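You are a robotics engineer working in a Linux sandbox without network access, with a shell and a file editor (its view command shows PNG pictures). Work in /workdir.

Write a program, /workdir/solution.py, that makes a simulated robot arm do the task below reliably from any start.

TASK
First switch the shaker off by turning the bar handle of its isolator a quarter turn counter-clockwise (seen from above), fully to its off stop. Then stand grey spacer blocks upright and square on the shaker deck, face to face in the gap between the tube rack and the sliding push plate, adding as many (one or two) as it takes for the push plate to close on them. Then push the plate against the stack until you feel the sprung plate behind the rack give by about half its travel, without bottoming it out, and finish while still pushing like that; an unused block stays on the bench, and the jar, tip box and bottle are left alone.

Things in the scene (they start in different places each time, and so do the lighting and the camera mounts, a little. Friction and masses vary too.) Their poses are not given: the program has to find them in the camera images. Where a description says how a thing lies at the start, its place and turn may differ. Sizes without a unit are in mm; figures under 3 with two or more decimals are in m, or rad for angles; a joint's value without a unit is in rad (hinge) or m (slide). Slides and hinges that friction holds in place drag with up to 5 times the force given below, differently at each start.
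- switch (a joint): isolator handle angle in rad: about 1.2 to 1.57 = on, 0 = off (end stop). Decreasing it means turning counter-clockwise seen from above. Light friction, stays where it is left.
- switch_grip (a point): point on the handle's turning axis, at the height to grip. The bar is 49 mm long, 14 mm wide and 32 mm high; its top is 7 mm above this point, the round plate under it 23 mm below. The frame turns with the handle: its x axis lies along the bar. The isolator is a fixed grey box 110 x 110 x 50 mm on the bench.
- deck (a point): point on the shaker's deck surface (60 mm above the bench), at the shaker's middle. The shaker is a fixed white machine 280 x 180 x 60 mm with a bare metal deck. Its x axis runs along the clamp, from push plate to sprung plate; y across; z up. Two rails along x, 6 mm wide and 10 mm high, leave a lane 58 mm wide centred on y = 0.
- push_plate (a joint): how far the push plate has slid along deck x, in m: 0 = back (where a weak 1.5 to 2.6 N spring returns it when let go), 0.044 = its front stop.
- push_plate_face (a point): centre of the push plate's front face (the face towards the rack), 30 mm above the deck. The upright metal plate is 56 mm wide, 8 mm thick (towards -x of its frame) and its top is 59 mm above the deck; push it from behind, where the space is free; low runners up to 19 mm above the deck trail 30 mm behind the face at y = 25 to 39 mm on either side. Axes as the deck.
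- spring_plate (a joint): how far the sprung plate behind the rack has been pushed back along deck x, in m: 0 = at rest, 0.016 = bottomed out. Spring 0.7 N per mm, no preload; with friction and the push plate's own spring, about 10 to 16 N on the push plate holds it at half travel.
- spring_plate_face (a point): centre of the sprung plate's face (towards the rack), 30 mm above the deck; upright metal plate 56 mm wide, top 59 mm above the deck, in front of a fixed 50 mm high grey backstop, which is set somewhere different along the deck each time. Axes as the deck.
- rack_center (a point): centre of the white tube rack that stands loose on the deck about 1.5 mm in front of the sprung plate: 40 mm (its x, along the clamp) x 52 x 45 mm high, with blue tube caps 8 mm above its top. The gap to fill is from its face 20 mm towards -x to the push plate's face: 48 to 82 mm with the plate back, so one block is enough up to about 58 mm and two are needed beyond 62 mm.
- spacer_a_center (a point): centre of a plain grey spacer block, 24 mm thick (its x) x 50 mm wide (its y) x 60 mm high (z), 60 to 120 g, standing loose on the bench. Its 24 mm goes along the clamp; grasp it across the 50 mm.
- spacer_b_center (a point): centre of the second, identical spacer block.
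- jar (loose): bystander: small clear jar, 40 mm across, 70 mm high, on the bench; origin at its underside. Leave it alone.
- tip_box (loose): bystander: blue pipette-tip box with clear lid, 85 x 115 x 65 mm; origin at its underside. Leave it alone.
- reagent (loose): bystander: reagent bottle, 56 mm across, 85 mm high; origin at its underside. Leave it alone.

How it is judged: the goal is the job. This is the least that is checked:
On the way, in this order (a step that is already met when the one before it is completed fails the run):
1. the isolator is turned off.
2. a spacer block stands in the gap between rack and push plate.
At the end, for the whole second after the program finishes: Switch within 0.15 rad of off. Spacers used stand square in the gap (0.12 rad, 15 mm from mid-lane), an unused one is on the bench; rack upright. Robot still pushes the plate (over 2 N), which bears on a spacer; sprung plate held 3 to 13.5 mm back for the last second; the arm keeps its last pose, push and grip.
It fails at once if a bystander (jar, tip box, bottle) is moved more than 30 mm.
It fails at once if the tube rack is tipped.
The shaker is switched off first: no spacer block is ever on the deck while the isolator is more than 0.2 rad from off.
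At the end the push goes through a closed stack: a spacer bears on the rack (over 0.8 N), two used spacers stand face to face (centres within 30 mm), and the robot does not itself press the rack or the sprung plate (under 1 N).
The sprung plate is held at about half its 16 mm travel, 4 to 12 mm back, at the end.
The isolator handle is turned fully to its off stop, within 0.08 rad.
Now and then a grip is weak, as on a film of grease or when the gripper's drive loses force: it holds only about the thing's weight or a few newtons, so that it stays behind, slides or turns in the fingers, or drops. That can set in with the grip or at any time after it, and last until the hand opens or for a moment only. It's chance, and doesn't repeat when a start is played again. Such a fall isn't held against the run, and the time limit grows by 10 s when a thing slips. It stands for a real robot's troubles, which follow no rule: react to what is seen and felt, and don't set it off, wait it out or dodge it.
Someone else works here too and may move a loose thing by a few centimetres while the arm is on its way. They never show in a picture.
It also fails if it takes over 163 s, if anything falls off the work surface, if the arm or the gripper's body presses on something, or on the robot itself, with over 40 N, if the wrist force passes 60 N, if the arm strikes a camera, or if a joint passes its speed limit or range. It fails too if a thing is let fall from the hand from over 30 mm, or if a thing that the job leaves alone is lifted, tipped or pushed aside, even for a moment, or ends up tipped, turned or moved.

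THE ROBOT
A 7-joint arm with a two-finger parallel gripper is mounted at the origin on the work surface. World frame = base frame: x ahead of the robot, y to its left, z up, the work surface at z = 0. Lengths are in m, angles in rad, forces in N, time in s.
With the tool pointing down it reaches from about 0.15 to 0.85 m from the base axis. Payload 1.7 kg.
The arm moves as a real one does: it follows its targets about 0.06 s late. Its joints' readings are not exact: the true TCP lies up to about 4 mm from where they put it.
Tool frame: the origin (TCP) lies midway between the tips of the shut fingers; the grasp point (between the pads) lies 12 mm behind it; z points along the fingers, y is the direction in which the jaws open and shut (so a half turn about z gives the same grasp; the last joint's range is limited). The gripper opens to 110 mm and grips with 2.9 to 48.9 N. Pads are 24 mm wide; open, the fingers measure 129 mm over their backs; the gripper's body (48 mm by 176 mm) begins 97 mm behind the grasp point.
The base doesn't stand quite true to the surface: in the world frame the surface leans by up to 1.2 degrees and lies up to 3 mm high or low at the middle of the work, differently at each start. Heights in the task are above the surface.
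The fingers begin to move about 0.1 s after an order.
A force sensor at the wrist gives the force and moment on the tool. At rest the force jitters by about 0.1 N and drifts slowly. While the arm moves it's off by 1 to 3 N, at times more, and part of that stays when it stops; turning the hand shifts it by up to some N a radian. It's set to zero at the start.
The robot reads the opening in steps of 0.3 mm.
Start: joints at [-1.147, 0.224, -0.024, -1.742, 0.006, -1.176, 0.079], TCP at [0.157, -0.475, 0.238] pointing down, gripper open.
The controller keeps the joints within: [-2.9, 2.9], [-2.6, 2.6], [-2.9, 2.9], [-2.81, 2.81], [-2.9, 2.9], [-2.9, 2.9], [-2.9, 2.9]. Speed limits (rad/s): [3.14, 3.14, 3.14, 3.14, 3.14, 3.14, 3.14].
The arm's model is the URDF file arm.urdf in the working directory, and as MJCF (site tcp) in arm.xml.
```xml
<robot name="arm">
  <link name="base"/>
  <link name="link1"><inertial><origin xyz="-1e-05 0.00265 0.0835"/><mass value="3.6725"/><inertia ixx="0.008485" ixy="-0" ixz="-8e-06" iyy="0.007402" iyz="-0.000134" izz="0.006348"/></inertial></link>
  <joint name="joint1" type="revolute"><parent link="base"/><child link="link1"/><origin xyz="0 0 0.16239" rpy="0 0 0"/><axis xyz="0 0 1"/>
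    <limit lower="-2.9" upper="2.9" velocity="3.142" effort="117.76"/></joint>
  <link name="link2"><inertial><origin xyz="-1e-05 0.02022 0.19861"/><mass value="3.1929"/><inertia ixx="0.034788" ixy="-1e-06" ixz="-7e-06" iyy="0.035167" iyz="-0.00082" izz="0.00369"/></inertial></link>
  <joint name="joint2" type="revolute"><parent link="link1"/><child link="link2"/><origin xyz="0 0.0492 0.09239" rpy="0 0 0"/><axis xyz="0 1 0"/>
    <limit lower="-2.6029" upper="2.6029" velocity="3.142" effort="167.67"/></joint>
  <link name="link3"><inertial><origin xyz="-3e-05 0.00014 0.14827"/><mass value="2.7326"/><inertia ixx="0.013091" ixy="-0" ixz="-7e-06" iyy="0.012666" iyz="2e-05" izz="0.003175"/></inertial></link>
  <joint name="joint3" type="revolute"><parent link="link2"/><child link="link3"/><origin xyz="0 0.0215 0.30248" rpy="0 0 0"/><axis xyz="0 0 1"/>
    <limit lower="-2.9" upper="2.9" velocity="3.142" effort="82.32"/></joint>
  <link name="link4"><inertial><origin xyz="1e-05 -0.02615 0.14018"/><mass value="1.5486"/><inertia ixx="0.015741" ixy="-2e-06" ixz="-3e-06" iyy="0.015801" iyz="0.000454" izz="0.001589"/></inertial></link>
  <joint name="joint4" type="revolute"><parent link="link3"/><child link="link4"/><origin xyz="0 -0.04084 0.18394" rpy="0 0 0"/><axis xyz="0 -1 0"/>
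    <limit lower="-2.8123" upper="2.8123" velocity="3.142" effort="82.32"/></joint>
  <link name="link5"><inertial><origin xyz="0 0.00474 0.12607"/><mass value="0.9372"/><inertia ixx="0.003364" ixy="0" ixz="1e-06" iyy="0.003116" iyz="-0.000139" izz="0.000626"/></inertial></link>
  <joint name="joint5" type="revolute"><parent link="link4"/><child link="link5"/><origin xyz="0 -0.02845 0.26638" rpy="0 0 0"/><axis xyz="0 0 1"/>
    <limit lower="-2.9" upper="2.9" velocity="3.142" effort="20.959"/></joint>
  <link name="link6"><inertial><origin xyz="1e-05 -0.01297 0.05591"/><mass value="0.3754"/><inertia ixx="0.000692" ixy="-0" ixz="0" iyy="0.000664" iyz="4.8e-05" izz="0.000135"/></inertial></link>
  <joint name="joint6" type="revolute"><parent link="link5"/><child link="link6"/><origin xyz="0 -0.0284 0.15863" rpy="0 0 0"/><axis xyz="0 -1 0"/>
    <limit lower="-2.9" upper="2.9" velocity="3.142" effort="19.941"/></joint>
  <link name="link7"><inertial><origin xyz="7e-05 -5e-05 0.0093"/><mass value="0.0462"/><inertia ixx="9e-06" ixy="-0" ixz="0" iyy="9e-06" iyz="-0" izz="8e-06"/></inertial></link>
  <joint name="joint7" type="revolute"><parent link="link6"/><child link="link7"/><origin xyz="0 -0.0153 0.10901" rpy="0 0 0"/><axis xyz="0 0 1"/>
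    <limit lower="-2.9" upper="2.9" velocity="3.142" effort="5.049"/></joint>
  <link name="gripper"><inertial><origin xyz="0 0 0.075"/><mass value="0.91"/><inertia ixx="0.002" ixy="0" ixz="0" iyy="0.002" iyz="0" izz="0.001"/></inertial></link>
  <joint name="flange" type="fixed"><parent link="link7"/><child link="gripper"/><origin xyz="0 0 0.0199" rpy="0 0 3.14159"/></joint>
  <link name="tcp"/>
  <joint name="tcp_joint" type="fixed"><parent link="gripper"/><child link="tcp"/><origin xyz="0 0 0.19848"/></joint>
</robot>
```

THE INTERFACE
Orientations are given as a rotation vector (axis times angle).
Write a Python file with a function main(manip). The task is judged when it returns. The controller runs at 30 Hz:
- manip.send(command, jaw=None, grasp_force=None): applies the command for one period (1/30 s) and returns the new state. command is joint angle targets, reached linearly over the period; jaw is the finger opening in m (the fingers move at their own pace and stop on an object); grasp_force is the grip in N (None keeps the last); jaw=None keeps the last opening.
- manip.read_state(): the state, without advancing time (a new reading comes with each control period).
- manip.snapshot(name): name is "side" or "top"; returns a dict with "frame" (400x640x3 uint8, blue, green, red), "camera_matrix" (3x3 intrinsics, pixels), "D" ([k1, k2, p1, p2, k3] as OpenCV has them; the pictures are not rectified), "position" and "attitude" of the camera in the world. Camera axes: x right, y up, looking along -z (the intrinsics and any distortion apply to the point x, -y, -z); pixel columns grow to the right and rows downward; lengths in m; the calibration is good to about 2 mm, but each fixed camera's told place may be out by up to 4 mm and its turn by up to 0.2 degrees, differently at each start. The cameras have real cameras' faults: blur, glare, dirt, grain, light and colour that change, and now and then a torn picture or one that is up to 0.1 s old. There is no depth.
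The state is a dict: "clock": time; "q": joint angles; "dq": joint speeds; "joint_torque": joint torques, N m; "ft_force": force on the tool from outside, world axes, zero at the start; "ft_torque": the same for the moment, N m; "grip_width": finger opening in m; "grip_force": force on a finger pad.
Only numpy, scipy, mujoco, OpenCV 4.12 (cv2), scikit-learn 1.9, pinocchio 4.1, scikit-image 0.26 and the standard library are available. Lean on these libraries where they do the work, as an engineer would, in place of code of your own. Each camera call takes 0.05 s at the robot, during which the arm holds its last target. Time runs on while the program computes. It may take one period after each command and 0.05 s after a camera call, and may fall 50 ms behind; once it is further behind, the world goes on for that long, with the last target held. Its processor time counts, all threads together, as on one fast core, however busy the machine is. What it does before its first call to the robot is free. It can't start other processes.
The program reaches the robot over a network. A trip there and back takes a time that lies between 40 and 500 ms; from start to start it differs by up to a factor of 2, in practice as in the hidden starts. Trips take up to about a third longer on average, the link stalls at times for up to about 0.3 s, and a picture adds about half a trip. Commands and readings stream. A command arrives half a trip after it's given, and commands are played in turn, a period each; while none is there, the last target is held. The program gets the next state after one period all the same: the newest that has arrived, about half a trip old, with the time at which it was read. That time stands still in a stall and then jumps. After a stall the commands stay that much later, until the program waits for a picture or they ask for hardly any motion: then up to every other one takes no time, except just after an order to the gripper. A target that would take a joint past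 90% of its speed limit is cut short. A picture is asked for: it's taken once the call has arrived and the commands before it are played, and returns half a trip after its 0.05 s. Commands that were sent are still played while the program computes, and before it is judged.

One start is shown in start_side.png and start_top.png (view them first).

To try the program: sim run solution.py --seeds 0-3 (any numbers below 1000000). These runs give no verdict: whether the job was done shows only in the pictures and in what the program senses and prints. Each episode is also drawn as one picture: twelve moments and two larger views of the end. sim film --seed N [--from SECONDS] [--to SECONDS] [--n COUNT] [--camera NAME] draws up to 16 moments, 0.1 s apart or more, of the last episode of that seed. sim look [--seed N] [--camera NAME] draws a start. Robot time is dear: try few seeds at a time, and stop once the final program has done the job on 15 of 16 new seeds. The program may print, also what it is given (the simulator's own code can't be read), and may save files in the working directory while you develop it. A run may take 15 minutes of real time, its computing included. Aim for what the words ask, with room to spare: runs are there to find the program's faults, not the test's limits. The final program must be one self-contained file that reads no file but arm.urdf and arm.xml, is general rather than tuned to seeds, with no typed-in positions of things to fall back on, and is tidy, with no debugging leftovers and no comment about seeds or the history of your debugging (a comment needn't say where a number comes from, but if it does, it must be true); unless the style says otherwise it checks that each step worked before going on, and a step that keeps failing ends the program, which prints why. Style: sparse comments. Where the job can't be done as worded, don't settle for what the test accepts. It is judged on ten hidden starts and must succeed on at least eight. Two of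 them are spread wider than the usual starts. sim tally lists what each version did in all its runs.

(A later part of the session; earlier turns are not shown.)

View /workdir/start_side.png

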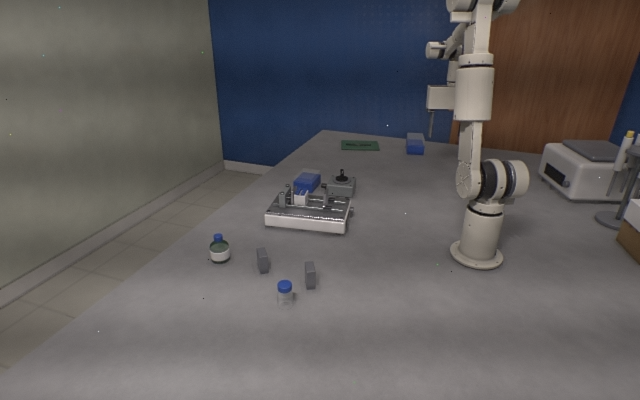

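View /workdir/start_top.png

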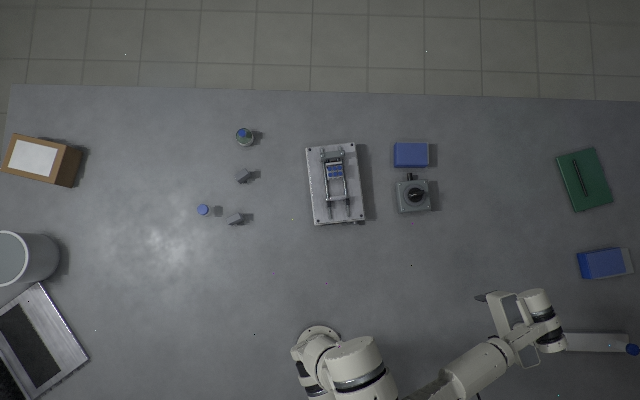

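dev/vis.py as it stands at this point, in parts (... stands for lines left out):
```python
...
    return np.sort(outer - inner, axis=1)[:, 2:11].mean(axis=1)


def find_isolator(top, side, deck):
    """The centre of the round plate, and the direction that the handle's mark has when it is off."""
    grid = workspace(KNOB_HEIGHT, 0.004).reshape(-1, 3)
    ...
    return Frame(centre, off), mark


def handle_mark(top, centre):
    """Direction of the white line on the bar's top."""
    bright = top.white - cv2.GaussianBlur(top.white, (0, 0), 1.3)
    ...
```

```bash
cd /workdir; python - <<'E'
s=open('dev/vis.py').read()
a=s.index("def find_isolator"); b=s.index("def handle_mark")
s=s[:a]+'''def rim(view, centres, radius):
    ring = view.project(np.reshape(centres, (-1, 1, 3)) + circle(radius, 24))
    across, along = edge_contrast(view.sharp, ring, np.roll(ring, 1, axis=1), 2)
    return np.abs((across / (np.abs(across) + np.abs(along) + 0.1)).mean(axis=(1, 2)))


def climb(score, start, steps, scales):
    """Pattern search, for a score that takes many parameter rows at once."""
    moves = np.array(list(itertools.product((0, -1, 1), repeat=len(start)))) * steps
    for scale in scales:
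        rows = start + moves * scale
        fit = score(rows)
        start = rows[fit.argmax()]
    return start, fit.max()


def peaks(points, fit, spacing, count):
    fit, found = np.array(fit, float), []
    while len(found) < count and np.isfinite(fit.max()):
        found.append(fit.argmax())
        fit[np.linalg.norm(points - points[found[-1]], axis=1) < spacing] = -np.inf
    return found


def find_isolator(top, side, deck):
    """A frame on the round plate whose x axis is where the handle's mark points when off, and the mark's yaw."""
    grid = workspace(KNOB_HEIGHT, 0.004).reshape(-1, 3)
    grid = grid[(np.abs(deck.local(grid)[:, :2]) > [0.19, 0.14]).any(axis=1)]
    fit = dark_disc(top, grid) - top.sample(top.blue, grid).clip(0)
    bright = cv2.GaussianBlur(cv2.morphologyEx(top.white, cv2.MORPH_TOPHAT, np.ones((5, 5))), (0, 0), 0.7)
    yaws = span(np.pi / 4, 0.01)
    screws = circle(0.0625, 4) @ rot_z(yaws + np.pi / 4).transpose(0, 2, 1) - 0.005 * UP

    def plate(centres):
        return 2 * rim(top, centres, 0.026) + rim(side, centres, 0.026)

    guesses = []
    for i in peaks(grid, fit, 0.01, 8):
        ray = np.array([top.unproject(top.project(grid[i]), KNOB_HEIGHT + dz) for dz in span(0.012, 0.002)])
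        centre, roundness = climb(plate, ray[dark_disc(side, ray).argmax()], 0.002, (1, 1, 0.5, 0.5, 0.25, 0.12))
        middles = np.tile(centre - (KNOB_HEIGHT - 0.025) * UP, (len(yaws), 1))
        casing = np.sqrt(top.sample(bright, centre + screws).clip(0)).mean(axis=1)
        casing += sum(box_score(view, middles, rot_z(yaws), [0.11, 0.11, 0.05]) for view in (top, side))
        guesses.append((roundness + 2 * casing.max(), centre, yaws[casing.argmax()]))
    fit, centre, yaw = max(guesses, key=lambda guess: guess[0])
    mark = handle_mark(top, centre)
    print('iso', sorted(round(float(g[0]),2) for g in guesses))
    # On is 1.2 to 1.57 rad short of off, which picks one of the box's four sides.
    return Frame(centre, mark + 1.39 + wrap(yaw - mark - 1.39, np.pi / 2)), mark


'''+s[b:]
open('dev/vis.py','w').write(s)
E
python dev/t2.py | cut -c1-75
cat > dev/arm.py <<'E'


# ---------------------------------------------------------------- the arm

def down(yaw, tilt=0.0):
    """Tool pointing down with its x axis at `yaw`, then leant by `tilt` about the jaw axis."""
    return rot_z(yaw) @ Rotation.from_euler("y", tilt).as_matrix() @ np.diag([1.0, -1.0, -1.0])


class Arm:
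    def __init__(self, manip):
        self.model = mujoco.MjModel.from_xml_path("arm.xml")
        self.data = mujoco.MjData(self.model)
        self.limits = self.model.jnt_range[:, 1] - 0.03
        self.manip = manip
        self.state = manip.read_state()
        self.q = np.array(self.state["q"])
        self.p, self.R = self.forward(self.q)
        self.jaw, self.grip = self.state["grip_width"], 20.0
        self.forces = [np.r_[self.state["ft_force"], self.state["ft_torque"]]]

    def forward(self, q):
        self.data.qpos[:] = q
        mujoco.mj_kinematics(self.model, self.data)
        return self.data.site_xpos[0].copy(), self.data.site_xmat[0].reshape(3, 3).copy()

    def inverse(self, p, R, q):
        jacobian = np.zeros((6, 7))
        for _ in range(30):
            p_now, R_now = self.forward(q)
            error = np.r_[p - p_now, cv2.Rodrigues(R @ R_now.T)[0].ravel()]
            if np.abs(error).max() < 2e-5:
                break
            mujoco.mj_comPos(self.model, self.data)
            mujoco.mj_jacSite(self.model, self.data, jacobian[:3], jacobian[3:], 0)
            # Holding joint 3 at zero keeps the elbow up and makes each pose repeatable.
            rows = np.vstack([jacobian, np.eye(7)[2]])
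            step = np.linalg.solve(rows.T @ rows + 1e-5 * np.eye(7), rows.T @ np.r_[error, -0.05 * q[2]])
            q = q + step / max(1, np.abs(step).max() / 0.3)
        return q if np.abs(error).max() < 1e-3 and (np.abs(q) < self.limits).all() else None

    @property
    def tip(self):
        return self.forward(self.state["q"])[0]

    @property
    def width(self):
        return self.state["grip_width"]

    def wrench(self, count=3):
        return np.mean(self.forces[-count:], axis=0)

    def send(self):
        self.state = self.manip.send(self.q, jaw=self.jaw, grasp_force=self.grip)
        self.forces.append(np.r_[self.state["ft_force"], self.state["ft_torque"]])

    def step(self, p, R):
        q = self.inverse(p, R, self.q)
        if q is None:
            raise Failure(f"pose {np.round(p, 3)} is out of reach")
        self.p, self.R, self.q = np.array(p), R, q
        self.send()

    def wait(self, seconds):
        for _ in range(round(seconds / DT)):
            self.send()

    def settle(self):
        for _ in range(45):
            if np.abs(self.state["q"] - self.q).max() < 0.003 and np.abs(self.state["dq"]).max() < 0.01:
                return
            self.send()

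    def move(self, p, R=None, speed=0.35, turn=1.5):
        p0, R0, R = self.p, self.R, self.R if R is None else R
        twist = Rotation.from_matrix(R @ R0.T).as_rotvec()
        distance, angle = np.linalg.norm(p - p0), np.linalg.norm(twist)
        seconds = max(1.5 * distance / speed, 1.5 * angle / turn, np.sqrt(6 * distance / 1.5), np.sqrt(angle))
        count = int(seconds / DT) + 1
        for t in np.arange(1, count + 1) / count:
            s = t * t * (3 - 2 * t)
            self.step(p0 + s * (p - p0), Rotation.from_rotvec(s * twist).as_matrix() @ R0)
E
cat > dev/exp1.py <<'E'

import pickle
class Rec:
    def __init__(s,m): s.m=m; s.log=[]; s.shots=[]; s.tag=''
    def read_state(s): return s.m.read_state()
    def send(s,q,jaw=None,grasp_force=None):
        st=s.m.send(q,jaw=jaw,grasp_force=grasp_force); s.log.append((s.tag,np.array(q),jaw,grasp_force,st)); return st
    def snapshot(s,n):
        x=s.m.snapshot(n); s.shots.append((s.tag,n,len(s.log),x)); return x
def main(m):
    m=Rec(m)
    try: run(m)
    finally: pickle.dump((m.log,m.shots),open('data/exp.pkl','wb'))
def run(m):
    top=View([m.snapshot('top') for _ in range(2)]); side=View([m.snapshot('side')])
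    deck=find_deck(top); side.shift+=align_side(side,deck); iso,mark=find_isolator(top,side,deck)
    a=Arm(m); print(a.p,a.R.round(2),iso,mark)
    y0=np.arctan2(a.R[1,0],a.R[0,0]); yaw=y0+wrap(mark+.7-y0-.5,np.pi)+.5-.7
    a.jaw=.045; m.tag='go'
    a.move(iso.origin+.08*UP,down(yaw)); a.move(iso.origin+.011*UP,speed=.08); a.settle(); a.wait(.5)
    m.tag='close'; a.grip=8; a.jaw=0; a.wait(2); m.snapshot('side')
    m.tag='lat'
    p=a.p.copy()
    for d in (.004,-.004,0): a.move(p+d*a.R[:,1],speed=.01); a.wait(.8)
    m.tag='turn'; a.grip=15
    a.move(p,down(yaw+iso.yaw-mark-.2),turn=.9); m.tag='stop'; a.move(p,down(yaw+iso.yaw-mark+.12),turn=.2); a.wait(1)
    m.tag='open'; a.jaw=.045; a.wait(1); a.move(p+.12*UP)
    m.tag='todeck'; yd=yaw+wrap(deck.yaw-yaw,np.pi); a.jaw=.08
    a.move(deck.world([-.059,0,.10]),down(yd)); a.move(deck.world([-.059,0,.042]),speed=.08); a.settle(); a.wait(.5)
    m.snapshot('side');m.snapshot('top')
    m.tag='close2'; a.grip=5; a.jaw=0; a.wait(2); p=a.p.copy();m.tag='lat2'
    for d in (.006,-.006,0): a.move(p+d*a.R[:,1],speed=.01); a.wait(.8)
    m.tag='open2'; a.jaw=.08; a.wait(1); a.move(deck.world([-.059,0,.09])); a.jaw=0; a.move(deck.world([-.105,0,.09])); a.move(deck.world([-.105,0,.012]),speed=.1); a.settle(); a.wait(.5)
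    m.tag='touch'; f0=a.wrench(8)
    for i in range(300):
        a.step(a.p-.003*DT*UP,a.R)
        if a.wrench()[2]-f0[2]>6: break
    a.wait(1); m.tag='up'; a.move(deck.world([-.105,0,.03])); a.wait(1); m.snapshot('side');m.snapshot('top')
E
cat dev/vis.py dev/arm.py dev/exp1.py > dev/e1.py; sim run dev/e1.py --seeds 1
cat > dev/plog.py <<'E'
import sys,pickle; exec(open('dev/vis.py').read()); exec(open('dev/arm.py').read())
log,shots=pickle.load(open(sys.argv[1],'rb'))[:2]
class M:
    def read_state(s): return log[0][4]
a=Arm(M()); np.set_printoptions(suppress=True,linewidth=200,floatmode='fixed')
n=int(sys.argv[2]); tags=sys.argv[3:]
for i,(tag,q,j,g,st) in enumerate(log):
    if i%n or (tags and tag not in tags): continue
    pc,Rc=a.forward(q); p,R=a.forward(st['q'])
    print(tag,'%.2f'%st['clock'],(pc*1e3).round(1),((p-pc)*1e3).round(1),'yaw %.3f %.3f'%(np.arctan2(Rc[1,0],Rc[0,0]),np.arctan2(R[1,0],R[0,0])),'F',(st['ft_force']@Rc*[1,1,-1]).round(1),'T',(st['ft_torque']@Rc*[1,1,-1]).round(2),'w %.1f/%.0f g %.1f'%(st['grip_width']*1e3,j*1e3,st['grip_force']))
E
python dev/plog.py data/exp.pkl 6
```

```text
iso [1.65, 2.98, 3.03, 3.1, 3.45, 3.56, 4.24, 4.5]
0 [1.2 0. ] [ 0.4673 -0.2985  0.0518] ang 1.41 [(0.46, 1), (0.38, 4), (0.29
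iso [1.7, 1.71, 1.74, 1.8, 1.95, 2.61, 3.03, 4.38]
1 [ 0.  -0.8] [ 0.505 -0.247  0.057] ang 1.34 [(0.44, 2), (0.38, 0), (0.29,
iso [1.83, 1.86, 1.88, 1.94, 2.28, 3.89, 4.21, 4.52]
2 [0.  1.2] [ 0.3941 -0.4472  0.0525] ang 1.48 [(0.47, 7), (0.45, 3), (0.23
iso [1.83, 1.88, 1.92, 2.02, 2.4, 3.1, 3.74, 4.22]
3 [0.6 0.2] [ 0.478  -0.4313  0.0575] ang 1.30 [(0.5, -2), (0.49, -2), (0.2
iso [1.73, 2.18, 2.35, 3.06, 3.47, 4.15, 4.34, 4.71]
4 [-0.4  0.6] [ 0.4528 -0.2703  0.0592] ang 1.56 [(0.53, 2), (0.49, -1), (0
iso [1.59, 1.59, 1.71, 1.74, 1.76, 1.81, 1.81, 4.39]
5 [0.6 0.2] [ 0.3668 -0.2078  0.0547] ang 1.35 [(0.44, 5), (0.43, 5), (0.27
iso [1.41, 1.84, 2.14, 2.67, 3.21, 3.92, 4.21, 4.7]
6 [ 0.4 -1.2] [ 0.509  -0.3307  0.0547] ang 1.31 [(0.46, -3), (0.42, 0), (0
iso [1.74, 1.75, 1.82, 1.87, 3.05, 3.11, 4.17, 4.47]
7 [-0.4 -1.2] [ 0.3814 -0.2831  0.047 ] ang 1.55 [(0.52, 1), (0.5, 1), (0.2
iso [1.4, 1.65, 1.77, 1.85, 1.91, 2.84, 4.3, 4.79]
8 [-0.2 -0.8] [ 0.3957 -0.3436  0.061 ] ang 1.47 [(0.43, -5), (0.42, -1), (
iso [1.76, 1.96, 1.97, 2.0, 2.12, 3.32, 3.98, 4.38]
9 [-0.4  2.4] [ 0.511  -0.2804  0.0607] ang 1.36 [(0.43, 0), (0.41, -3), (0
iso [1.33, 1.62, 1.65, 1.81, 1.87, 3.27, 3.94, 4.14]
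10 [0.4 1.2] [ 0.4447 -0.34    0.0577] ang 1.26 [(0.47, 4), (0.38, 3), (0.2
iso [1.51, 1.67, 1.84, 1.86, 2.57, 2.66, 3.21, 4.33]
11 [-2.2 -0.2] [ 0.4203 -0.25    0.0577] ang 1.37 [(0.46, -2), (0.44, -2), 
iso [1.43, 2.03, 2.06, 2.08, 2.35, 3.2, 3.39, 4.24]
12 [-0.6 -0.8] [ 0.3981 -0.4331  0.0575] ang 1.44 [(0.52, -5), (0.42, 13), 
iso [1.81, 2.08, 2.97, 2.98, 3.39, 3.52, 3.55, 4.21]
13 [2.  0.6] [ 0.4901 -0.4369  0.0568] ang 1.46 [(0.54, 2), (0.38, 1), (0.2
iso [1.56, 1.58, 1.89, 1.94, 1.95, 2.11, 2.79, 4.8]
14 [-0.4 -0.6] [ 0.4861 -0.4376  0.0597] ang 1.12 [(0.47, -5), (0.42, -1), 
iso [1.5, 1.6, 1.74, 1.99, 2.05, 2.43, 3.14, 4.58]
15 [0.6 0.8] [ 0.4752 -0.1983  0.053 ] ang 1.34 [(0.43, 1), (0.42, 0), (0.2
iso [1.57, 2.03, 2.28, 2.91, 3.07, 3.35, 4.11, 4.56]
16 [-1.6 -1.8] [ 0.4938 -0.3749  0.0578] ang 1.49 [(0.47, -6), (0.43, -3), 
iso [1.52, 1.58, 1.59, 1.68, 1.73, 1.73, 1.78, 3.55]
17 [ 0.2 -2. ] [ 0.3449 -0.3661  0.05  ] ang 1.49 [(0.49, 6), (0.47, 0), (0
iso [1.68, 1.78, 2.6, 2.61, 3.22, 3.4, 4.36, 4.62]
18 [-0.4  0.2] [ 0.4235 -0.4332  0.0525] ang 1.40 [(0.41, 2), (0.41, -2), (
iso [1.84, 1.84, 1.87, 2.7, 2.89, 2.97, 4.47, 4.58]
19 [ 0.  -2.2] [ 0.4695 -0.3371  0.0465] ang 1.44 [(0.48, -4), (0.43, -1), 
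seed 1: ran (47.28 s, 0.33 s of it while the program computed)
  peaks (forces smoothed over 0.04 s; joint_speed as a share of its limit): {'wrist_N': 29.0, 'joint_speed': 0.36}
  printed:
    iso [1.53, 1.73, 1.76, 1.8, 1.97, 2.61, 3.08, 4.38]
    [ 0.15660093 -0.47449672  0.23790006] [[ 0.31 -0.95 -0.  ]
     [-0.95 -0.31  0.  ]
     [-0.    0.   -1.  ]] Frame(origin=array([ 0.50499999, -0.24675995,  0.05774   ]), yaw=np.float64(3.641592653589793)) 2.3000000000000003
seed 1 drawn, picture: /workdir/pics/film_21_1.png
1 run
go 2.33 [ 156.90000000 -474.30000000  237.80000000] [-0.30000000 -0.20000000  0.10000000] yaw -1.252 -1.252 F [0.00000000 0.00000000 0.00000000] T [0.01000000 0.00000000 0.01000000] w 110.4/45 g 0.0
go 2.53 [ 171.60000000 -464.70000000  233.60000000] [-15.00000000  -9.80000000   4.30000000] yaw -1.234 -1.252 F [-0.10000000 -0.10000000  0.00000000] T [ 0.00000000 -0.00000000  0.00000000] w 110.4/45 g 0.0
go 2.74 [ 204.20000000 -443.40000000  224.20000000] [-47.60000000 -31.10000000  13.70000000] yaw -1.196 -1.252 F [ 0.10000000  0.10000000 -0.10000000] T [-0.00000000  0.01000000  0.00000000] w 110.4/45 g 0.0
go 2.94 [ 249.70000000 -413.60000000  211.10000000] [-90.20000000 -58.70000000  25.20000000] yaw -1.142 -1.250 F [0.30000000 1.10000000 0.60000000] T [-0.03000000  0.01000000  0.01000000] w 102.6/45 g 0.0
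go 3.14 [ 302.90000000 -378.90000000  195.80000000] [-122.10000000  -79.60000000   34.60000000] yaw -1.080 -1.225 F [0.10000000 0.70000000 0.60000000] T [-0.04000000  0.01000000 -0.00000000] w 71.8/45 g 0.0
go 3.34 [ 358.70000000 -342.40000000  179.80000000] [-139.60000000  -91.00000000   39.90000000] yaw -1.014 -1.179 F [-0.40000000  1.80000000 -1.10000000] T [-0.01000000  0.00000000 -0.00000000] w 46.4/45 g 0.0
go 3.52 [ 411.90000000 -307.60000000  164.50000000] [-148.20000000  -96.60000000   43.50000000] yaw -0.951 -1.126 F [-2.90000000  3.10000000 -0.90000000] T [-0.01000000 -0.01000000  0.01000000] w 45.0/45 g 0.0
go 3.73 [ 457.40000000 -277.90000000  151.40000000] [-136.80000000  -89.00000000   40.40000000] yaw -0.898 -1.059 F [-0.20000000 -1.30000000 -0.80000000] T [0.01000000 0.01000000 0.01000000] w 45.0/45 g 0.0
go 3.94 [ 490.00000000 -256.50000000  142.00000000] [-112.50000000  -71.50000000   32.20000000] yaw -0.859 -0.990 F [-0.90000000  2.10000000 -4.60000000] T [0.01000000 0.00000000 0.01000000] w 45.0/45 g 0.0
go 4.13 [ 504.70000000 -247.00000000  137.80000000] [-78.00000000 -48.80000000  22.20000000] yaw -0.842 -0.931 F [-0.50000000 -1.60000000  0.40000000] T [0.03000000 0.01000000 0.01000000] w 45.0/45 g 0.0
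go 4.34 [ 505.00000000 -246.80000000  134.60000000] [-34.70000000 -20.40000000  12.80000000] yaw -0.842 -0.880 F [ 0.90000000 -0.90000000  1.20000000] T [ 0.03000000 -0.00000000  0.01000000] w 45.0/45 g 0.0
go 4.53 [ 505.00000000 -246.80000000  124.40000000] [-9.00000000 -4.30000000 15.70000000] yaw -0.842 -0.850 F [ 0.90000000 -2.70000000  0.50000000] T [ 0.05000000  0.00000000 -0.00000000] w 45.0/45 g 0.0
go 4.74 [ 505.00000000 -246.80000000  109.80000000] [ 0.20000000  0.70000000 27.60000000] yaw -0.842 -0.840 F [-0.00000000 -0.40000000 -0.10000000] T [-0.02000000  0.01000000  0.01000000] w 45.0/45 g 0.0
go 4.94 [ 505.00000000 -246.80000000   94.10000000] [ 1.10000000  0.20000000 38.60000000] yaw -0.842 -0.841 F [ 0.00000000 -0.20000000  0.50000000] T [-0.00000000  0.01000000  0.01000000] w 45.0/45 g 0.0
go 5.13 [ 505.00000000 -246.80000000   80.00000000] [ 0.30000000  0.20000000 40.10000000] yaw -0.842 -0.841 F [ 0.20000000 -0.90000000  0.50000000] T [-0.00000000 -0.00000000  0.01000000] w 45.0/45 g 0.0
go 5.34 [ 505.00000000 -246.80000000   70.80000000] [ 0.10000000  0.20000000 33.10000000] yaw -0.842 -0.841 F [-0.00000000  0.50000000 -0.00000000] T [ 0.00000000 -0.00000000  0.01000000] w 45.0/45 g 0.0
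go 5.54 [ 505.00000000 -246.80000000   68.70000000] [ 0.00000000  0.20000000 19.60000000] yaw -0.842 -0.841 F [ 0.60000000 -1.10000000  0.70000000] T [ 0.00000000 -0.00000000  0.01000000] w 45.0/45 g 0.0
go 5.74 [ 505.00000000 -246.80000000   68.70000000] [-0.10000000  0.10000000  7.00000000] yaw -0.842 -0.841 F [-0.70000000 -0.70000000 -0.20000000] T [0.00000000 0.00000000 0.01000000] w 45.0/45 g 0.0
go 5.94 [ 505.00000000 -246.80000000   68.70000000] [-0.10000000  0.00000000  0.20000000] yaw -0.842 -0.842 F [-0.40000000 -0.40000000 -0.30000000] T [-0.00000000 -0.01000000  0.01000000] w 45.0/45 g 0.0
go 6.14 [ 505.00000000 -246.80000000   68.70000000] [-0.10000000  0.00000000 -0.20000000] yaw -0.842 -0.842 F [-0.30000000 -0.40000000  0.10000000] T [-0.00000000  0.00000000  0.00000000] w 45.0/45 g 0.0
go 6.34 [ 505.00000000 -246.80000000   68.70000000] [-0.10000000  0.00000000 -0.20000000] yaw -0.842 -0.842 F [-0.40000000 -0.30000000  0.10000000] T [-0.00000000 -0.00000000  0.01000000] w 45.0/45 g 0.0
close 6.54 [ 505.00000000 -246.80000000   68.70000000] [-0.10000000  0.00000000 -0.20000000] yaw -0.842 -0.842 F [-0.30000000 -0.30000000  0.10000000] T [-0.01000000  0.00000000 -0.00000000] w 45.0/0 g 0.0
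close 6.73 [ 505.00000000 -246.80000000   68.70000000] [-0.10000000  0.00000000 -0.20000000] yaw -0.842 -0.842 F [-0.30000000 -0.20000000  0.10000000] T [0.00000000 0.00000000 0.00000000] w 45.0/0 g 0.0
close 6.94 [ 505.00000000 -246.80000000   68.70000000] [-0.10000000  0.00000000 -0.20000000] yaw -0.842 -0.842 F [-0.30000000 -0.40000000  0.10000000] T [0.00000000 0.00000000 0.02000000] w 45.0/0 g 0.0
close 7.13 [ 505.00000000 -246.80000000   68.70000000] [-0.10000000  0.00000000 -0.20000000] yaw -0.842 -0.842 F [-0.30000000 -0.40000000  0.20000000] T [ 0.01000000  0.00000000 -0.00000000] w 41.5/0 g 0.0
close 7.33 [ 505.00000000 -246.80000000   68.70000000] [-2.20000000 -1.80000000 -0.20000000] yaw -0.842 -0.842 F [-1.80000000 -1.80000000  0.80000000] T [ 0.39000000 -0.53000000  0.09000000] w 13.9/0 g 7.9
close 7.54 [ 505.00000000 -246.80000000   68.70000000] [-2.20000000 -1.60000000 -0.20000000] yaw -0.842 -0.843 F [-0.60000000  3.60000000  1.10000000] T [-0.89000000 -0.07000000  0.12000000] w 14.2/0 g 8.0
close 7.73 [ 505.00000000 -246.80000000   68.70000000] [-2.20000000 -1.60000000 -0.20000000] yaw -0.842 -0.844 F [-0.20000000  3.80000000  0.60000000] T [-0.96000000  0.01000000  0.14000000] w 14.2/0 g 8.0
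close 7.94 [ 505.00000000 -246.80000000   68.70000000] [-2.20000000 -1.60000000 -0.20000000] yaw -0.842 -0.844 F [-0.10000000  3.70000000  0.60000000] T [-0.95000000  0.01000000  0.13000000] w 14.2/0 g 8.0
close 8.14 [ 505.00000000 -246.80000000   68.70000000] [-2.20000000 -1.60000000 -0.20000000] yaw -0.842 -0.844 F [-0.10000000  3.70000000  0.60000000] T [-0.95000000 -0.00000000  0.12000000] w 14.2/0 g 8.0
close 8.34 [ 505.00000000 -246.80000000   68.70000000] [-2.20000000 -1.60000000 -0.20000000] yaw -0.842 -0.844 F [-0.00000000  3.60000000  0.60000000] T [-0.94000000  0.00000000  0.13000000] w 14.2/0 g 8.0
lat 9.30 [ 505.00000000 -246.80000000   68.70000000] [-2.20000000 -1.60000000 -0.20000000] yaw -0.842 -0.844 F [-0.10000000  3.70000000  0.70000000] T [-0.95000000  0.00000000  0.12000000] w 14.2/0 g 8.0
lat 9.50 [ 504.10000000 -247.60000000   68.70000000] [-1.30000000 -0.80000000 -0.20000000] yaw -0.842 -0.844 F [-0.20000000  3.60000000  0.60000000] T [-0.94000000  0.00000000  0.13000000] w 14.2/0 g 8.0
lat 9.69 [ 502.70000000 -248.80000000   68.70000000] [ 0.10000000  0.40000000 -0.20000000] yaw -0.842 -0.844 F [-0.10000000  3.60000000  0.60000000] T [-0.95000000  0.01000000  0.14000000] w 14.2/0 g 8.0
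lat 9.89 [ 502.00000000 -249.40000000   68.70000000] [ 0.80000000  1.00000000 -0.20000000] yaw -0.842 -0.844 F [-0.70000000  3.40000000 -0.20000000] T [-0.90000000 -0.12000000  0.13000000] w 14.2/0 g 8.0
lat 10.10 [ 502.00000000 -249.40000000   68.70000000] [ 0.80000000  1.00000000 -0.20000000] yaw -0.842 -0.844 F [-2.00000000  1.60000000 -1.60000000] T [-0.57000000 -0.43000000  0.12000000] w 14.2/0 g 8.0
lat 10.29 [ 502.00000000 -249.40000000   68.70000000] [ 0.80000000  1.00000000 -0.20000000] yaw -0.842 -0.842 F [-1.50000000 -0.60000000 -2.80000000] T [-0.12000000 -0.42000000  0.06000000] w 14.2/0 g 8.0
lat 10.50 [ 502.00000000 -249.40000000   68.70000000] [ 0.70000000  1.00000000 -0.20000000] yaw -0.842 -0.841 F [-1.60000000 -1.80000000 -3.70000000] T [ 0.14000000 -0.39000000  0.04000000] w 14.2/0 g 8.0
lat 10.70 [ 502.00000000 -249.40000000   68.70000000] [ 0.70000000  0.90000000 -0.20000000] yaw -0.842 -0.841 F [-1.50000000 -3.00000000 -4.30000000] T [ 0.37000000 -0.37000000  0.03000000] w 14.2/0 g 8.0
lat 10.90 [ 502.40000000 -249.00000000   68.70000000] [ 0.30000000  0.60000000 -0.20000000] yaw -0.842 -0.841 F [-1.40000000 -4.00000000 -5.00000000] T [ 0.58000000 -0.36000000  0.04000000] w 14.2/0 g 8.0
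lat 11.10 [ 503.50000000 -248.10000000   68.70000000] [-0.80000000 -0.40000000 -0.20000000] yaw -0.842 -0.841 F [-1.60000000 -5.20000000 -5.50000000] T [ 0.84000000 -0.42000000  0.02000000] w 13.9/0 g 8.0
lat 11.30 [ 504.90000000 -246.90000000   68.70000000] [-2.20000000 -1.70000000 -0.20000000] yaw -0.842 -0.841 F [-1.70000000 -5.50000000 -5.80000000] T [ 0.90000000 -0.42000000  0.03000000] w 13.9/0 g 8.0
lat 11.50 [ 506.30000000 -245.60000000   68.70000000] [-3.60000000 -2.90000000 -0.10000000] yaw -0.842 -0.842 F [-1.50000000 -5.20000000 -5.90000000] T [ 0.85000000 -0.38000000  0.05000000] w 13.9/0 g 8.0
lat 11.69 [ 507.40000000 -244.60000000   68.70000000] [-4.70000000 -3.90000000 -0.10000000] yaw -0.842 -0.842 F [ 0.40000000 -0.90000000 -9.50000000] T [-0.00000000  0.03000000  0.04000000] w 13.9/0 g 8.0
lat 11.90 [ 508.00000000 -244.10000000   68.70000000] [-5.10000000 -4.30000000 -0.10000000] yaw -0.842 -0.843 F [-0.60000000  4.50000000 -7.60000000] T [-1.12000000 -0.13000000  0.09000000] w 14.2/0 g 8.0
lat 12.10 [ 508.00000000 -244.10000000   68.70000000] [-5.10000000 -4.30000000 -0.10000000] yaw -0.842 -0.844 F [-0.80000000  7.80000000 -7.00000000] T [-1.80000000 -0.18000000  0.10000000] w 14.2/0 g 8.0
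lat 12.30 [ 508.00000000 -244.10000000   68.70000000] [-5.10000000 -4.20000000 -0.10000000] yaw -0.842 -0.845 F [-1.10000000  9.50000000 -6.20000000] T [-2.12000000 -0.21000000  0.09000000] w 13.9/0 g 8.0
lat 12.49 [ 508.00000000 -244.10000000   68.70000000] [-5.10000000 -4.20000000 -0.10000000] yaw -0.842 -0.845 F [-1.20000000  9.90000000 -6.00000000] T [-2.15000000 -0.23000000  0.08000000] w 13.9/0 g 8.0
lat 12.69 [ 508.00000000 -244.10000000   68.70000000] [-5.10000000 -4.20000000 -0.10000000] yaw -0.842 -0.845 F [-1.20000000  9.80000000 -5.90000000] T [-2.16000000 -0.23000000  0.09000000] w 13.9/0 g 8.0
lat 12.90 [ 507.50000000 -244.60000000   68.70000000] [-4.60000000 -3.80000000 -0.10000000] yaw -0.842 -0.845 F [-1.20000000  9.80000000 -6.00000000] T [-2.16000000 -0.23000000  0.08000000] w 13.9/0 g 8.0
lat 13.09 [ 506.10000000 -245.70000000   68.70000000] [-3.20000000 -2.60000000 -0.10000000] yaw -0.842 -0.845 F [-1.20000000  9.80000000 -6.10000000] T [-2.16000000 -0.23000000  0.09000000] w 13.9/0 g 8.0
lat 13.29 [ 505.10000000 -246.70000000   68.70000000] [-2.20000000 -1.70000000 -0.10000000] yaw -0.842 -0.845 F [-1.20000000  9.90000000 -6.00000000] T [-2.16000000 -0.24000000  0.09000000] w 13.9/0 g 8.0
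lat 13.50 [ 505.00000000 -246.80000000   68.70000000] [-2.10000000 -1.60000000 -0.10000000] yaw -0.842 -0.844 F [-2.20000000  8.40000000 -5.60000000] T [-1.85000000 -0.42000000  0.05000000] w 13.9/0 g 8.0
lat 13.69 [ 505.00000000 -246.80000000   68.70000000] [-2.20000000 -1.70000000 -0.20000000] yaw -0.842 -0.844 F [-3.10000000  3.90000000 -4.10000000] T [-0.95000000 -0.65000000  0.03000000] w 13.9/0 g 8.0
lat 13.90 [ 505.00000000 -246.80000000   68.70000000] [-2.20000000 -1.70000000 -0.20000000] yaw -0.842 -0.843 F [-3.10000000  3.80000000 -4.10000000] T [-0.96000000 -0.65000000 -0.00000000] w 13.9/0 g 8.0
lat 14.10 [ 505.00000000 -246.80000000   68.70000000] [-2.20000000 -1.70000000 -0.20000000] yaw -0.842 -0.843 F [-3.20000000  3.90000000 -4.30000000] T [-0.97000000 -0.64000000  0.00000000] w 13.9/0 g 8.0
turn 14.29 [ 505.00000000 -246.80000000   68.70000000] [-2.20000000 -1.70000000 -0.20000000] yaw -0.826 -0.843 F [-3.10000000  3.70000000 -4.20000000] T [-0.95000000 -0.65000000 -0.00000000] w 13.9/0 g 8.0
turn 14.50 [ 505.00000000 -246.80000000   68.70000000] [-2.20000000 -1.70000000 -0.20000000] yaw -0.751 -0.843 F [-3.50000000  3.60000000 -4.40000000] T [-0.90000000 -0.72000000 -0.00000000] w 13.9/0 g 8.0
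turn 14.70 [ 505.00000000 -246.80000000   68.70000000] [-2.20000000 -1.70000000 -0.20000000] yaw -0.629 -0.843 F [-3.70000000  3.20000000 -4.30000000] T [-0.87000000 -0.87000000 -0.02000000] w 13.9/0 g 14.9
< truncated lines 109-174 >
...00000 -7.60000000] T [-0.75000000  0.57000000  0.06000000] w 56.0/0 g 5.0
lat2 29.60 [512.80000000  31.80000000 102.00000000] [ 0.40000000 -2.10000000  0.20000000] yaw 0.252 0.251 F [ 3.20000000  3.40000000 -6.80000000] T [-0.85000000  0.49000000  0.04000000] w 56.0/0 g 5.0
lat2 29.79 [512.80000000  31.80000000 102.00000000] [ 0.40000000 -2.10000000  0.20000000] yaw 0.252 0.251 F [ 3.20000000  3.30000000 -6.90000000] T [-0.85000000  0.50000000  0.03000000] w 56.0/0 g 5.0
lat2 29.98 [512.70000000  32.20000000 102.00000000] [ 0.50000000 -2.50000000  0.20000000] yaw 0.252 0.251 F [ 3.10000000  3.40000000 -7.00000000] T [-0.85000000  0.50000000  0.04000000] w 56.0/0 g 5.0
lat2 30.19 [512.40000000  33.30000000 102.00000000] [ 0.80000000 -3.60000000  0.20000000] yaw 0.252 0.251 F [ 3.10000000  3.40000000 -6.90000000] T [-0.86000000  0.49000000  0.04000000] w 56.0/0 g 5.0
lat2 30.40 [512.00000000  34.80000000 102.00000000] [ 1.20000000 -5.20000000  0.20000000] yaw 0.252 0.251 F [ 3.20000000  3.30000000 -7.00000000] T [-0.86000000  0.48000000  0.04000000] w 56.0/0 g 5.0
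lat2 30.60 [511.60000000  36.70000000 102.00000000] [ 1.60000000 -7.00000000  0.20000000] yaw 0.252 0.251 F [ 3.20000000  3.30000000 -6.90000000] T [-0.85000000  0.49000000  0.09000000] w 56.0/0 g 5.0
lat2 30.80 [511.10000000  38.60000000 102.00000000] [ 2.20000000 -8.80000000  0.20000000] yaw 0.252 0.250 F [ 2.60000000  8.40000000 -7.40000000] T [-1.74000000  0.39000000  0.07000000] w 56.0/0 g 5.0
lat2 31.00 [510.60000000  40.40000000 102.00000000] [ 2.40000000 -9.50000000  0.20000000] yaw 0.252 0.249 F [ 1.30000000  9.20000000 -6.40000000] T [-1.83000000  0.14000000  0.02000000] w 58.4/0 g 5.0
lat2 31.20 [510.20000000  42.00000000 102.00000000] [ 2.40000000 -9.30000000  0.10000000] yaw 0.252 0.249 F [ 0.70000000  8.50000000 -3.10000000] T [-1.92000000 -0.02000000  0.00000000] w 61.9/0 g 5.0
lat2 31.40 [509.90000000  43.00000000 102.00000000] [ 2.10000000 -8.40000000  0.10000000] yaw 0.252 0.249 F [ 1.00000000  8.90000000 -3.70000000] T [-1.89000000  0.11000000  0.03000000] w 65.9/0 g 5.0
lat2 31.59 [509.80000000  43.40000000 102.00000000] [ 1.80000000 -7.10000000  0.10000000] yaw 0.252 0.249 F [ 1.70000000  8.80000000 -4.70000000] T [-1.86000000  0.21000000  0.04000000] w 69.4/0 g 5.0
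lat2 31.79 [509.80000000  43.40000000 102.00000000] [ 1.40000000 -5.70000000  0.10000000] yaw 0.252 0.249 F [ 1.70000000  9.00000000 -4.70000000] T [-1.84000000  0.27000000  0.06000000] w 72.4/0 g 5.0
lat2 31.99 [509.80000000  43.40000000 102.00000000] [ 1.20000000 -4.80000000  0.10000000] yaw 0.252 0.249 F [ 1.60000000  8.80000000 -4.80000000] T [-1.84000000  0.25000000  0.05000000] w 74.2/0 g 5.0
lat2 32.20 [509.80000000  43.40000000 102.00000000] [ 1.10000000 -4.60000000  0.10000000] yaw 0.252 0.249 F [ 1.80000000  8.80000000 -4.70000000] T [-1.84000000  0.25000000  0.05000000] w 74.8/0 g 5.0
lat2 32.39 [509.80000000  43.40000000 102.00000000] [ 1.10000000 -4.60000000  0.10000000] yaw 0.252 0.249 F [ 1.80000000  8.80000000 -4.70000000] T [-1.84000000  0.27000000  0.05000000] w 74.8/0 g 5.0
lat2 32.59 [510.00000000  42.70000000 102.00000000] [ 0.90000000 -3.90000000  0.10000000] yaw 0.252 0.249 F [ 1.70000000  8.80000000 -4.80000000] T [-1.84000000  0.25000000  0.06000000] w 74.8/0 g 5.0
lat2 32.80 [510.50000000  41.00000000 102.00000000] [ 0.50000000 -2.20000000  0.10000000] yaw 0.252 0.249 F [ 1.70000000  8.80000000 -4.70000000] T [-1.84000000  0.25000000  0.05000000] w 74.8/0 g 5.0
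lat2 33.00 [510.90000000  39.10000000 102.00000000] [ 0.00000000 -0.30000000  0.10000000] yaw 0.252 0.249 F [ 1.70000000  8.80000000 -4.60000000] T [-1.85000000  0.26000000  0.05000000] w 74.8/0 g 5.0
lat2 33.19 [511.30000000  37.80000000 102.00000000] [-0.30000000  0.70000000  0.10000000] yaw 0.252 0.250 F [ 1.80000000  8.80000000 -4.70000000] T [-1.84000000  0.27000000  0.05000000] w 74.2/0 g 5.0
lat2 33.40 [511.30000000  37.60000000 102.00000000] [ 0.00000000 -0.80000000  0.10000000] yaw 0.252 0.251 F [ 3.20000000  8.90000000 -5.70000000] T [-1.83000000  0.57000000  0.10000000] w 70.5/0 g 5.0
lat2 33.59 [511.30000000  37.60000000 102.00000000] [ 0.40000000 -2.50000000  0.20000000] yaw 0.252 0.251 F [ 3.90000000  8.50000000 -8.30000000] T [-1.74000000  0.73000000  0.13000000] w 67.3/0 g 5.0
lat2 33.80 [511.30000000  37.60000000 102.00000000] [ 0.70000000 -3.40000000  0.20000000] yaw 0.252 0.251 F [ 4.30000000  8.90000000 -8.80000000] T [-1.73000000  0.74000000  0.13000000] w 65.1/0 g 5.0
lat2 33.98 [511.30000000  37.60000000 102.00000000] [ 0.70000000 -3.50000000  0.20000000] yaw 0.252 0.251 F [ 4.20000000  8.70000000 -8.80000000] T [-1.74000000  0.74000000  0.14000000] w 65.1/0 g 5.0
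open2 34.20 [511.30000000  37.60000000 102.00000000] [ 0.70000000 -3.50000000  0.20000000] yaw 0.252 0.251 F [ 4.20000000  8.80000000 -8.90000000] T [-1.73000000  0.73000000  0.12000000] w 65.1/80 g 5.0
open2 34.40 [511.30000000  37.60000000 102.00000000] [ 0.70000000 -3.50000000  0.20000000] yaw 0.252 0.251 F [ 4.20000000  8.80000000 -9.00000000] T [-1.73000000  0.74000000  0.13000000] w 65.1/80 g 5.0
open2 34.59 [511.30000000  37.60000000 102.00000000] [ 0.70000000 -3.50000000  0.20000000] yaw 0.252 0.251 F [ 4.30000000  8.80000000 -8.80000000] T [-1.73000000  0.74000000  0.13000000] w 65.1/80 g 5.0
open2 34.80 [511.30000000  37.60000000 102.00000000] [-0.30000000 -1.10000000  0.10000000] yaw 0.252 0.251 F [ 0.40000000 -0.90000000  0.00000000] T [0.01000000 0.01000000 0.03000000] w 76.9/80 g 0.0
open2 35.00 [511.30000000  37.60000000 102.00000000] [-0.10000000 -0.30000000  0.20000000] yaw 0.252 0.252 F [ 0.60000000 -0.80000000  0.20000000] T [0.01000000 0.00000000 0.02000000] w 79.9/80 g 0.0
open2 35.20 [511.30000000  37.60000000 107.70000000] [-0.00000000 -0.10000000 -5.50000000] yaw 0.252 0.252 F [ 0.60000000 -1.10000000  0.20000000] T [0.01000000 0.01000000 0.02000000] w 80.1/80 g 0.0
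open2 35.40 [511.30000000  37.60000000 136.00000000] [ -0.00000000  -0.00000000 -33.80000000] yaw 0.252 0.252 F [ 0.70000000 -1.30000000  0.10000000] T [0.01000000 0.00000000 0.02000000] w 80.1/80 g 0.0
open2 35.58 [510.60000000  37.40000000 150.00000000] [  0.70000000   0.20000000 -47.80000000] yaw 0.252 0.252 F [ 0.50000000 -1.10000000  0.20000000] T [0.01000000 0.01000000 0.02000000] w 80.1/0 g 0.0
open2 35.79 [486.50000000  31.20000000 150.00000000] [ 23.70000000   6.30000000 -36.20000000] yaw 0.252 0.252 F [ 0.90000000 -0.80000000 -0.20000000] T [ 0.01000000 -0.00000000  0.02000000] w 80.1/0 g 0.0
open2 36.00 [466.80000000  26.10000000 150.00000000] [45.20000000 11.70000000 -4.60000000] yaw 0.252 0.252 F [-0.40000000 -0.90000000  1.40000000] T [0.01000000 0.00000000 0.03000000] w 80.1/0 g 0.0
open2 36.20 [466.80000000  26.10000000 144.20000000] [39.50000000 10.70000000  6.30000000] yaw 0.252 0.254 F [ 0.90000000 -1.50000000 -0.60000000] T [0.01000000 0.09000000 0.02000000] w 75.6/0 g 0.0
open2 36.38 [466.80000000  26.10000000 129.80000000] [11.00000000  3.90000000 19.60000000] yaw 0.252 0.254 F [1.10000000 0.70000000 0.80000000] T [ 0.01000000 -0.03000000  0.02000000] w 48.0/0 g 0.0
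open2 36.59 [466.80000000  26.10000000 111.00000000] [-0.60000000  0.50000000 39.00000000] yaw 0.252 0.254 F [-0.20000000 -1.00000000  0.40000000] T [-0.01000000  0.01000000  0.02000000] w 14.5/0 g 0.0
open2 36.80 [466.80000000  26.10000000  92.20000000] [ 0.80000000  0.40000000 48.20000000] yaw 0.252 0.253 F [-0.40000000 -1.50000000 -1.20000000] T [0.01000000 0.01000000 0.02000000] w 0.5/0 g 0.0
open2 37.00 [466.80000000  26.10000000  77.80000000] [ 0.10000000  0.10000000 45.30000000] yaw 0.252 0.253 F [ 0.50000000 -0.90000000  1.10000000] T [0.01000000 0.01000000 0.02000000] w 0.5/0 g 0.0
open2 37.19 [466.80000000  26.10000000  72.00000000] [-0.10000000  0.00000000 32.50000000] yaw 0.252 0.252 F [ 0.70000000 -1.50000000 -0.00000000] T [0.01000000 0.01000000 0.02000000] w 0.5/0 g 0.0
open2 37.40 [466.80000000  26.10000000  72.00000000] [-0.20000000  0.00000000 13.90000000] yaw 0.252 0.252 F [ 1.60000000 -3.00000000  1.00000000] T [0.01000000 0.01000000 0.03000000] w 0.5/0 g 0.0
open2 37.60 [466.80000000  26.10000000  72.00000000] [-0.20000000  0.00000000  2.20000000] yaw 0.252 0.252 F [ 1.10000000 -1.80000000  0.30000000] T [0.01000000 0.01000000 0.02000000] w 0.5/0 g 0.0
open2 37.78 [466.80000000  26.10000000  72.00000000] [-0.20000000  0.00000000 -0.30000000] yaw 0.252 0.252 F [ 0.70000000 -1.20000000  0.20000000] T [0.01000000 0.01000000 0.02000000] w 0.5/0 g 0.0
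open2 37.99 [466.80000000  26.10000000  72.00000000] [-0.10000000  0.00000000 -0.30000000] yaw 0.252 0.252 F [ 0.70000000 -1.20000000  0.10000000] T [0.01000000 0.00000000 0.03000000] w 0.5/0 g 0.0
open2 38.20 [466.80000000  26.10000000  72.00000000] [-0.10000000  0.00000000 -0.30000000] yaw 0.252 0.252 F [ 0.70000000 -1.20000000  0.20000000] T [0.01000000 0.01000000 0.01000000] w 0.5/0 g 0.0
touch 38.40 [466.80000000  26.10000000  71.50000000] [-0.10000000  0.00000000  0.20000000] yaw 0.252 0.252 F [ 0.70000000 -1.10000000  0.20000000] T [0.01000000 0.01000000 0.02000000] w 0.5/0 g 0.0
touch 38.59 [466.80000000  26.10000000  70.90000000] [-0.10000000  0.00000000  1.00000000] yaw 0.252 0.252 F [ 0.80000000 -1.20000000  0.10000000] T [0.00000000 0.01000000 0.02000000] w 0.5/0 g 0.0
touch 38.80 [466.80000000  26.10000000  70.30000000] [-0.00000000  0.00000000  1.60000000] yaw 0.252 0.253 F [ 0.80000000 -1.10000000  0.40000000] T [0.01000000 0.01000000 0.03000000] w 0.5/0 g 0.0
touch 38.99 [466.80000000  26.10000000  69.70000000] [0.50000000 0.10000000 2.20000000] yaw 0.252 0.253 F [ 0.50000000 -1.20000000  0.30000000] T [0.01000000 0.01000000 0.02000000] w 0.5/0 g 0.0
touch 39.20 [466.80000000  26.10000000  69.10000000] [0.40000000 0.10000000 2.20000000] yaw 0.252 0.253 F [ 0.40000000 -1.50000000  0.20000000] T [ 0.01000000 -0.00000000  0.02000000] w 0.5/0 g 0.0
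touch 39.39 [466.80000000  26.10000000  68.50000000] [0.10000000 0.10000000 1.80000000] yaw 0.252 0.253 F [ 0.30000000 -1.50000000  0.20000000] T [0.01000000 0.01000000 0.01000000] w 0.5/0 g 0.0
touch 39.60 [466.80000000  26.10000000  67.90000000] [0.00000000 0.10000000 1.60000000] yaw 0.252 0.253 F [ 0.60000000 -1.20000000  0.20000000] T [0.01000000 0.00000000 0.02000000] w 0.5/0 g 0.0
touch 39.79 [466.80000000  26.10000000  67.30000000] [0.00000000 0.00000000 1.60000000] yaw 0.252 0.253 F [ 0.70000000 -1.40000000  0.20000000] T [ 0.01000000 -0.00000000  0.03000000] w 0.5/0 g 0.0
touch 40.00 [466.80000000  26.10000000  66.70000000] [0.00000000 0.00000000 1.60000000] yaw 0.252 0.253 F [ 0.40000000 -1.20000000 -0.00000000] T [0.01000000 0.01000000 0.02000000] w 0.5/0 g 0.0
touch 40.20 [466.80000000  26.10000000  66.10000000] [0.00000000 0.00000000 1.60000000] yaw 0.252 0.253 F [ 0.60000000 -1.50000000  0.10000000] T [0.02000000 0.01000000 0.02000000] w 0.5/0 g 0.0
touch 40.38 [466.80000000  26.10000000  65.50000000] [0.00000000 0.00000000 1.60000000] yaw 0.252 0.253 F [ 0.50000000 -1.30000000  0.40000000] T [0.01000000 0.00000000 0.03000000] w 0.5/0 g 0.0
touch 40.58 [466.80000000  26.10000000  64.90000000] [0.00000000 0.00000000 1.60000000] yaw 0.252 0.253 F [ 0.70000000 -1.10000000  0.00000000] T [0.00000000 0.01000000 0.03000000] w 0.5/0 g 0.0
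touch 40.80 [466.80000000  26.10000000  64.30000000] [0.00000000 0.00000000 1.60000000] yaw 0.252 0.253 F [ 0.70000000 -1.30000000  0.20000000] T [0.01000000 0.00000000 0.03000000] w 0.5/0 g 0.0
touch 41.00 [466.80000000  26.10000000  63.70000000] [0.00000000 0.00000000 1.60000000] yaw 0.252 0.253 F [ 0.90000000 -1.30000000  0.40000000] T [0.01000000 0.01000000 0.02000000] w 0.5/0 g 0.0
touch 41.19 [466.80000000  26.10000000  63.10000000] [0.00000000 0.00000000 1.60000000] yaw 0.252 0.253 F [ 0.90000000 -1.20000000  0.20000000] T [0.00000000 0.01000000 0.01000000] w 0.5/0 g 0.0
touch 41.40 [466.80000000  26.10000000  62.50000000] [0.00000000 0.00000000 1.60000000] yaw 0.252 0.253 F [ 0.40000000 -1.30000000  0.50000000] T [0.01000000 0.02000000 0.02000000] w 0.5/0 g 0.0
touch 41.59 [466.80000000  26.10000000  61.90000000] [0.00000000 0.00000000 1.60000000] yaw 0.252 0.253 F [ 0.50000000 -1.20000000  0.40000000] T [0.01000000 0.01000000 0.02000000] w 0.5/0 g 0.0
touch 41.80 [466.80000000  26.10000000  61.30000000] [0.00000000 0.00000000 1.80000000] yaw 0.252 0.252 F [-0.40000000 -1.60000000  4.60000000] T [ 0.10000000 -0.23000000  0.02000000] w 0.5/0 g 2.1
touch 41.99 [466.80000000  26.10000000  61.00000000] [0.00000000 0.00000000 2.10000000] yaw 0.252 0.252 F [-1.90000000 -2.40000000 10.30000000] T [ 0.27000000 -0.60000000  0.03000000] w 0.5/0 g 4.9
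touch 42.20 [466.80000000  26.10000000  61.00000000] [0.00000000 0.00000000 2.10000000] yaw 0.252 0.252 F [-3.30000000 -2.90000000 15.70000000] T [ 0.42000000 -0.96000000  0.02000000] w 0.5/0 g 7.7
touch 42.40 [466.80000000  26.10000000  61.00000000] [0.00000000 0.00000000 2.00000000] yaw 0.252 0.252 F [-4.80000000 -3.60000000 21.00000000] T [ 0.56000000 -1.31000000  0.02000000] w 0.5/0 g 10.3
touch 42.60 [466.80000000  26.10000000  61.00000000] [0.00000000 0.00000000 2.00000000] yaw 0.252 0.252 F [-4.80000000 -3.60000000 21.00000000] T [ 0.56000000 -1.31000000  0.02000000] w 0.5/0 g 10.3
touch 42.79 [466.80000000  26.10000000  61.00000000] [0.00000000 0.00000000 2.00000000] yaw 0.252 0.252 F [-4.90000000 -3.60000000 21.00000000] T [ 0.55000000 -1.31000000  0.02000000] w 0.5/0 g 10.3
up 43.00 [466.80000000  26.10000000  66.30000000] [ 0.00000000  0.00000000 -3.30000000] yaw 0.252 0.252 F [-4.70000000 -3.50000000 21.00000000] T [ 0.56000000 -1.31000000  0.02000000] w 0.5/0 g 10.3
up 43.20 [466.80000000  26.10000000  87.50000000] [  0.00000000   0.00000000 -24.50000000] yaw 0.252 0.252 F [-4.70000000 -3.60000000 21.00000000] T [ 0.56000000 -1.31000000  0.01000000] w 0.5/0 g 10.3
up 43.40 [466.80000000  26.10000000  90.00000000] [  0.00000000   0.00000000 -27.00000000] yaw 0.252 0.252 F [-4.90000000 -3.60000000 21.10000000] T [ 0.56000000 -1.32000000  0.02000000] w 0.5/0 g 10.3
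up 43.60 [466.80000000  26.10000000  90.00000000] [ -2.30000000  -0.30000000 -18.40000000] yaw 0.252 0.252 F [-0.50000000 -1.00000000 -0.10000000] T [ 0.02000000 -0.02000000  0.02000000] w 0.5/0 g 0.0
up 43.79 [466.80000000  26.10000000  90.00000000] [0.90000000 0.20000000 0.80000000] yaw 0.252 0.252 F [ 1.20000000 -1.20000000  1.20000000] T [0.01000000 0.02000000 0.03000000] w 0.5/0 g 0.0
up 43.99 [466.80000000  26.10000000  90.00000000] [0.70000000 0.10000000 0.70000000] yaw 0.252 0.252 F [ 0.60000000 -1.20000000  0.40000000] T [-0.00000000  0.01000000  0.02000000] w 0.5/0 g 0.0
up 44.20 [466.80000000  26.10000000  90.00000000] [0.50000000 0.10000000 0.30000000] yaw 0.252 0.252 F [ 0.70000000 -1.10000000  0.30000000] T [0.01000000 0.00000000 0.02000000] w 0.5/0 g 0.0
```

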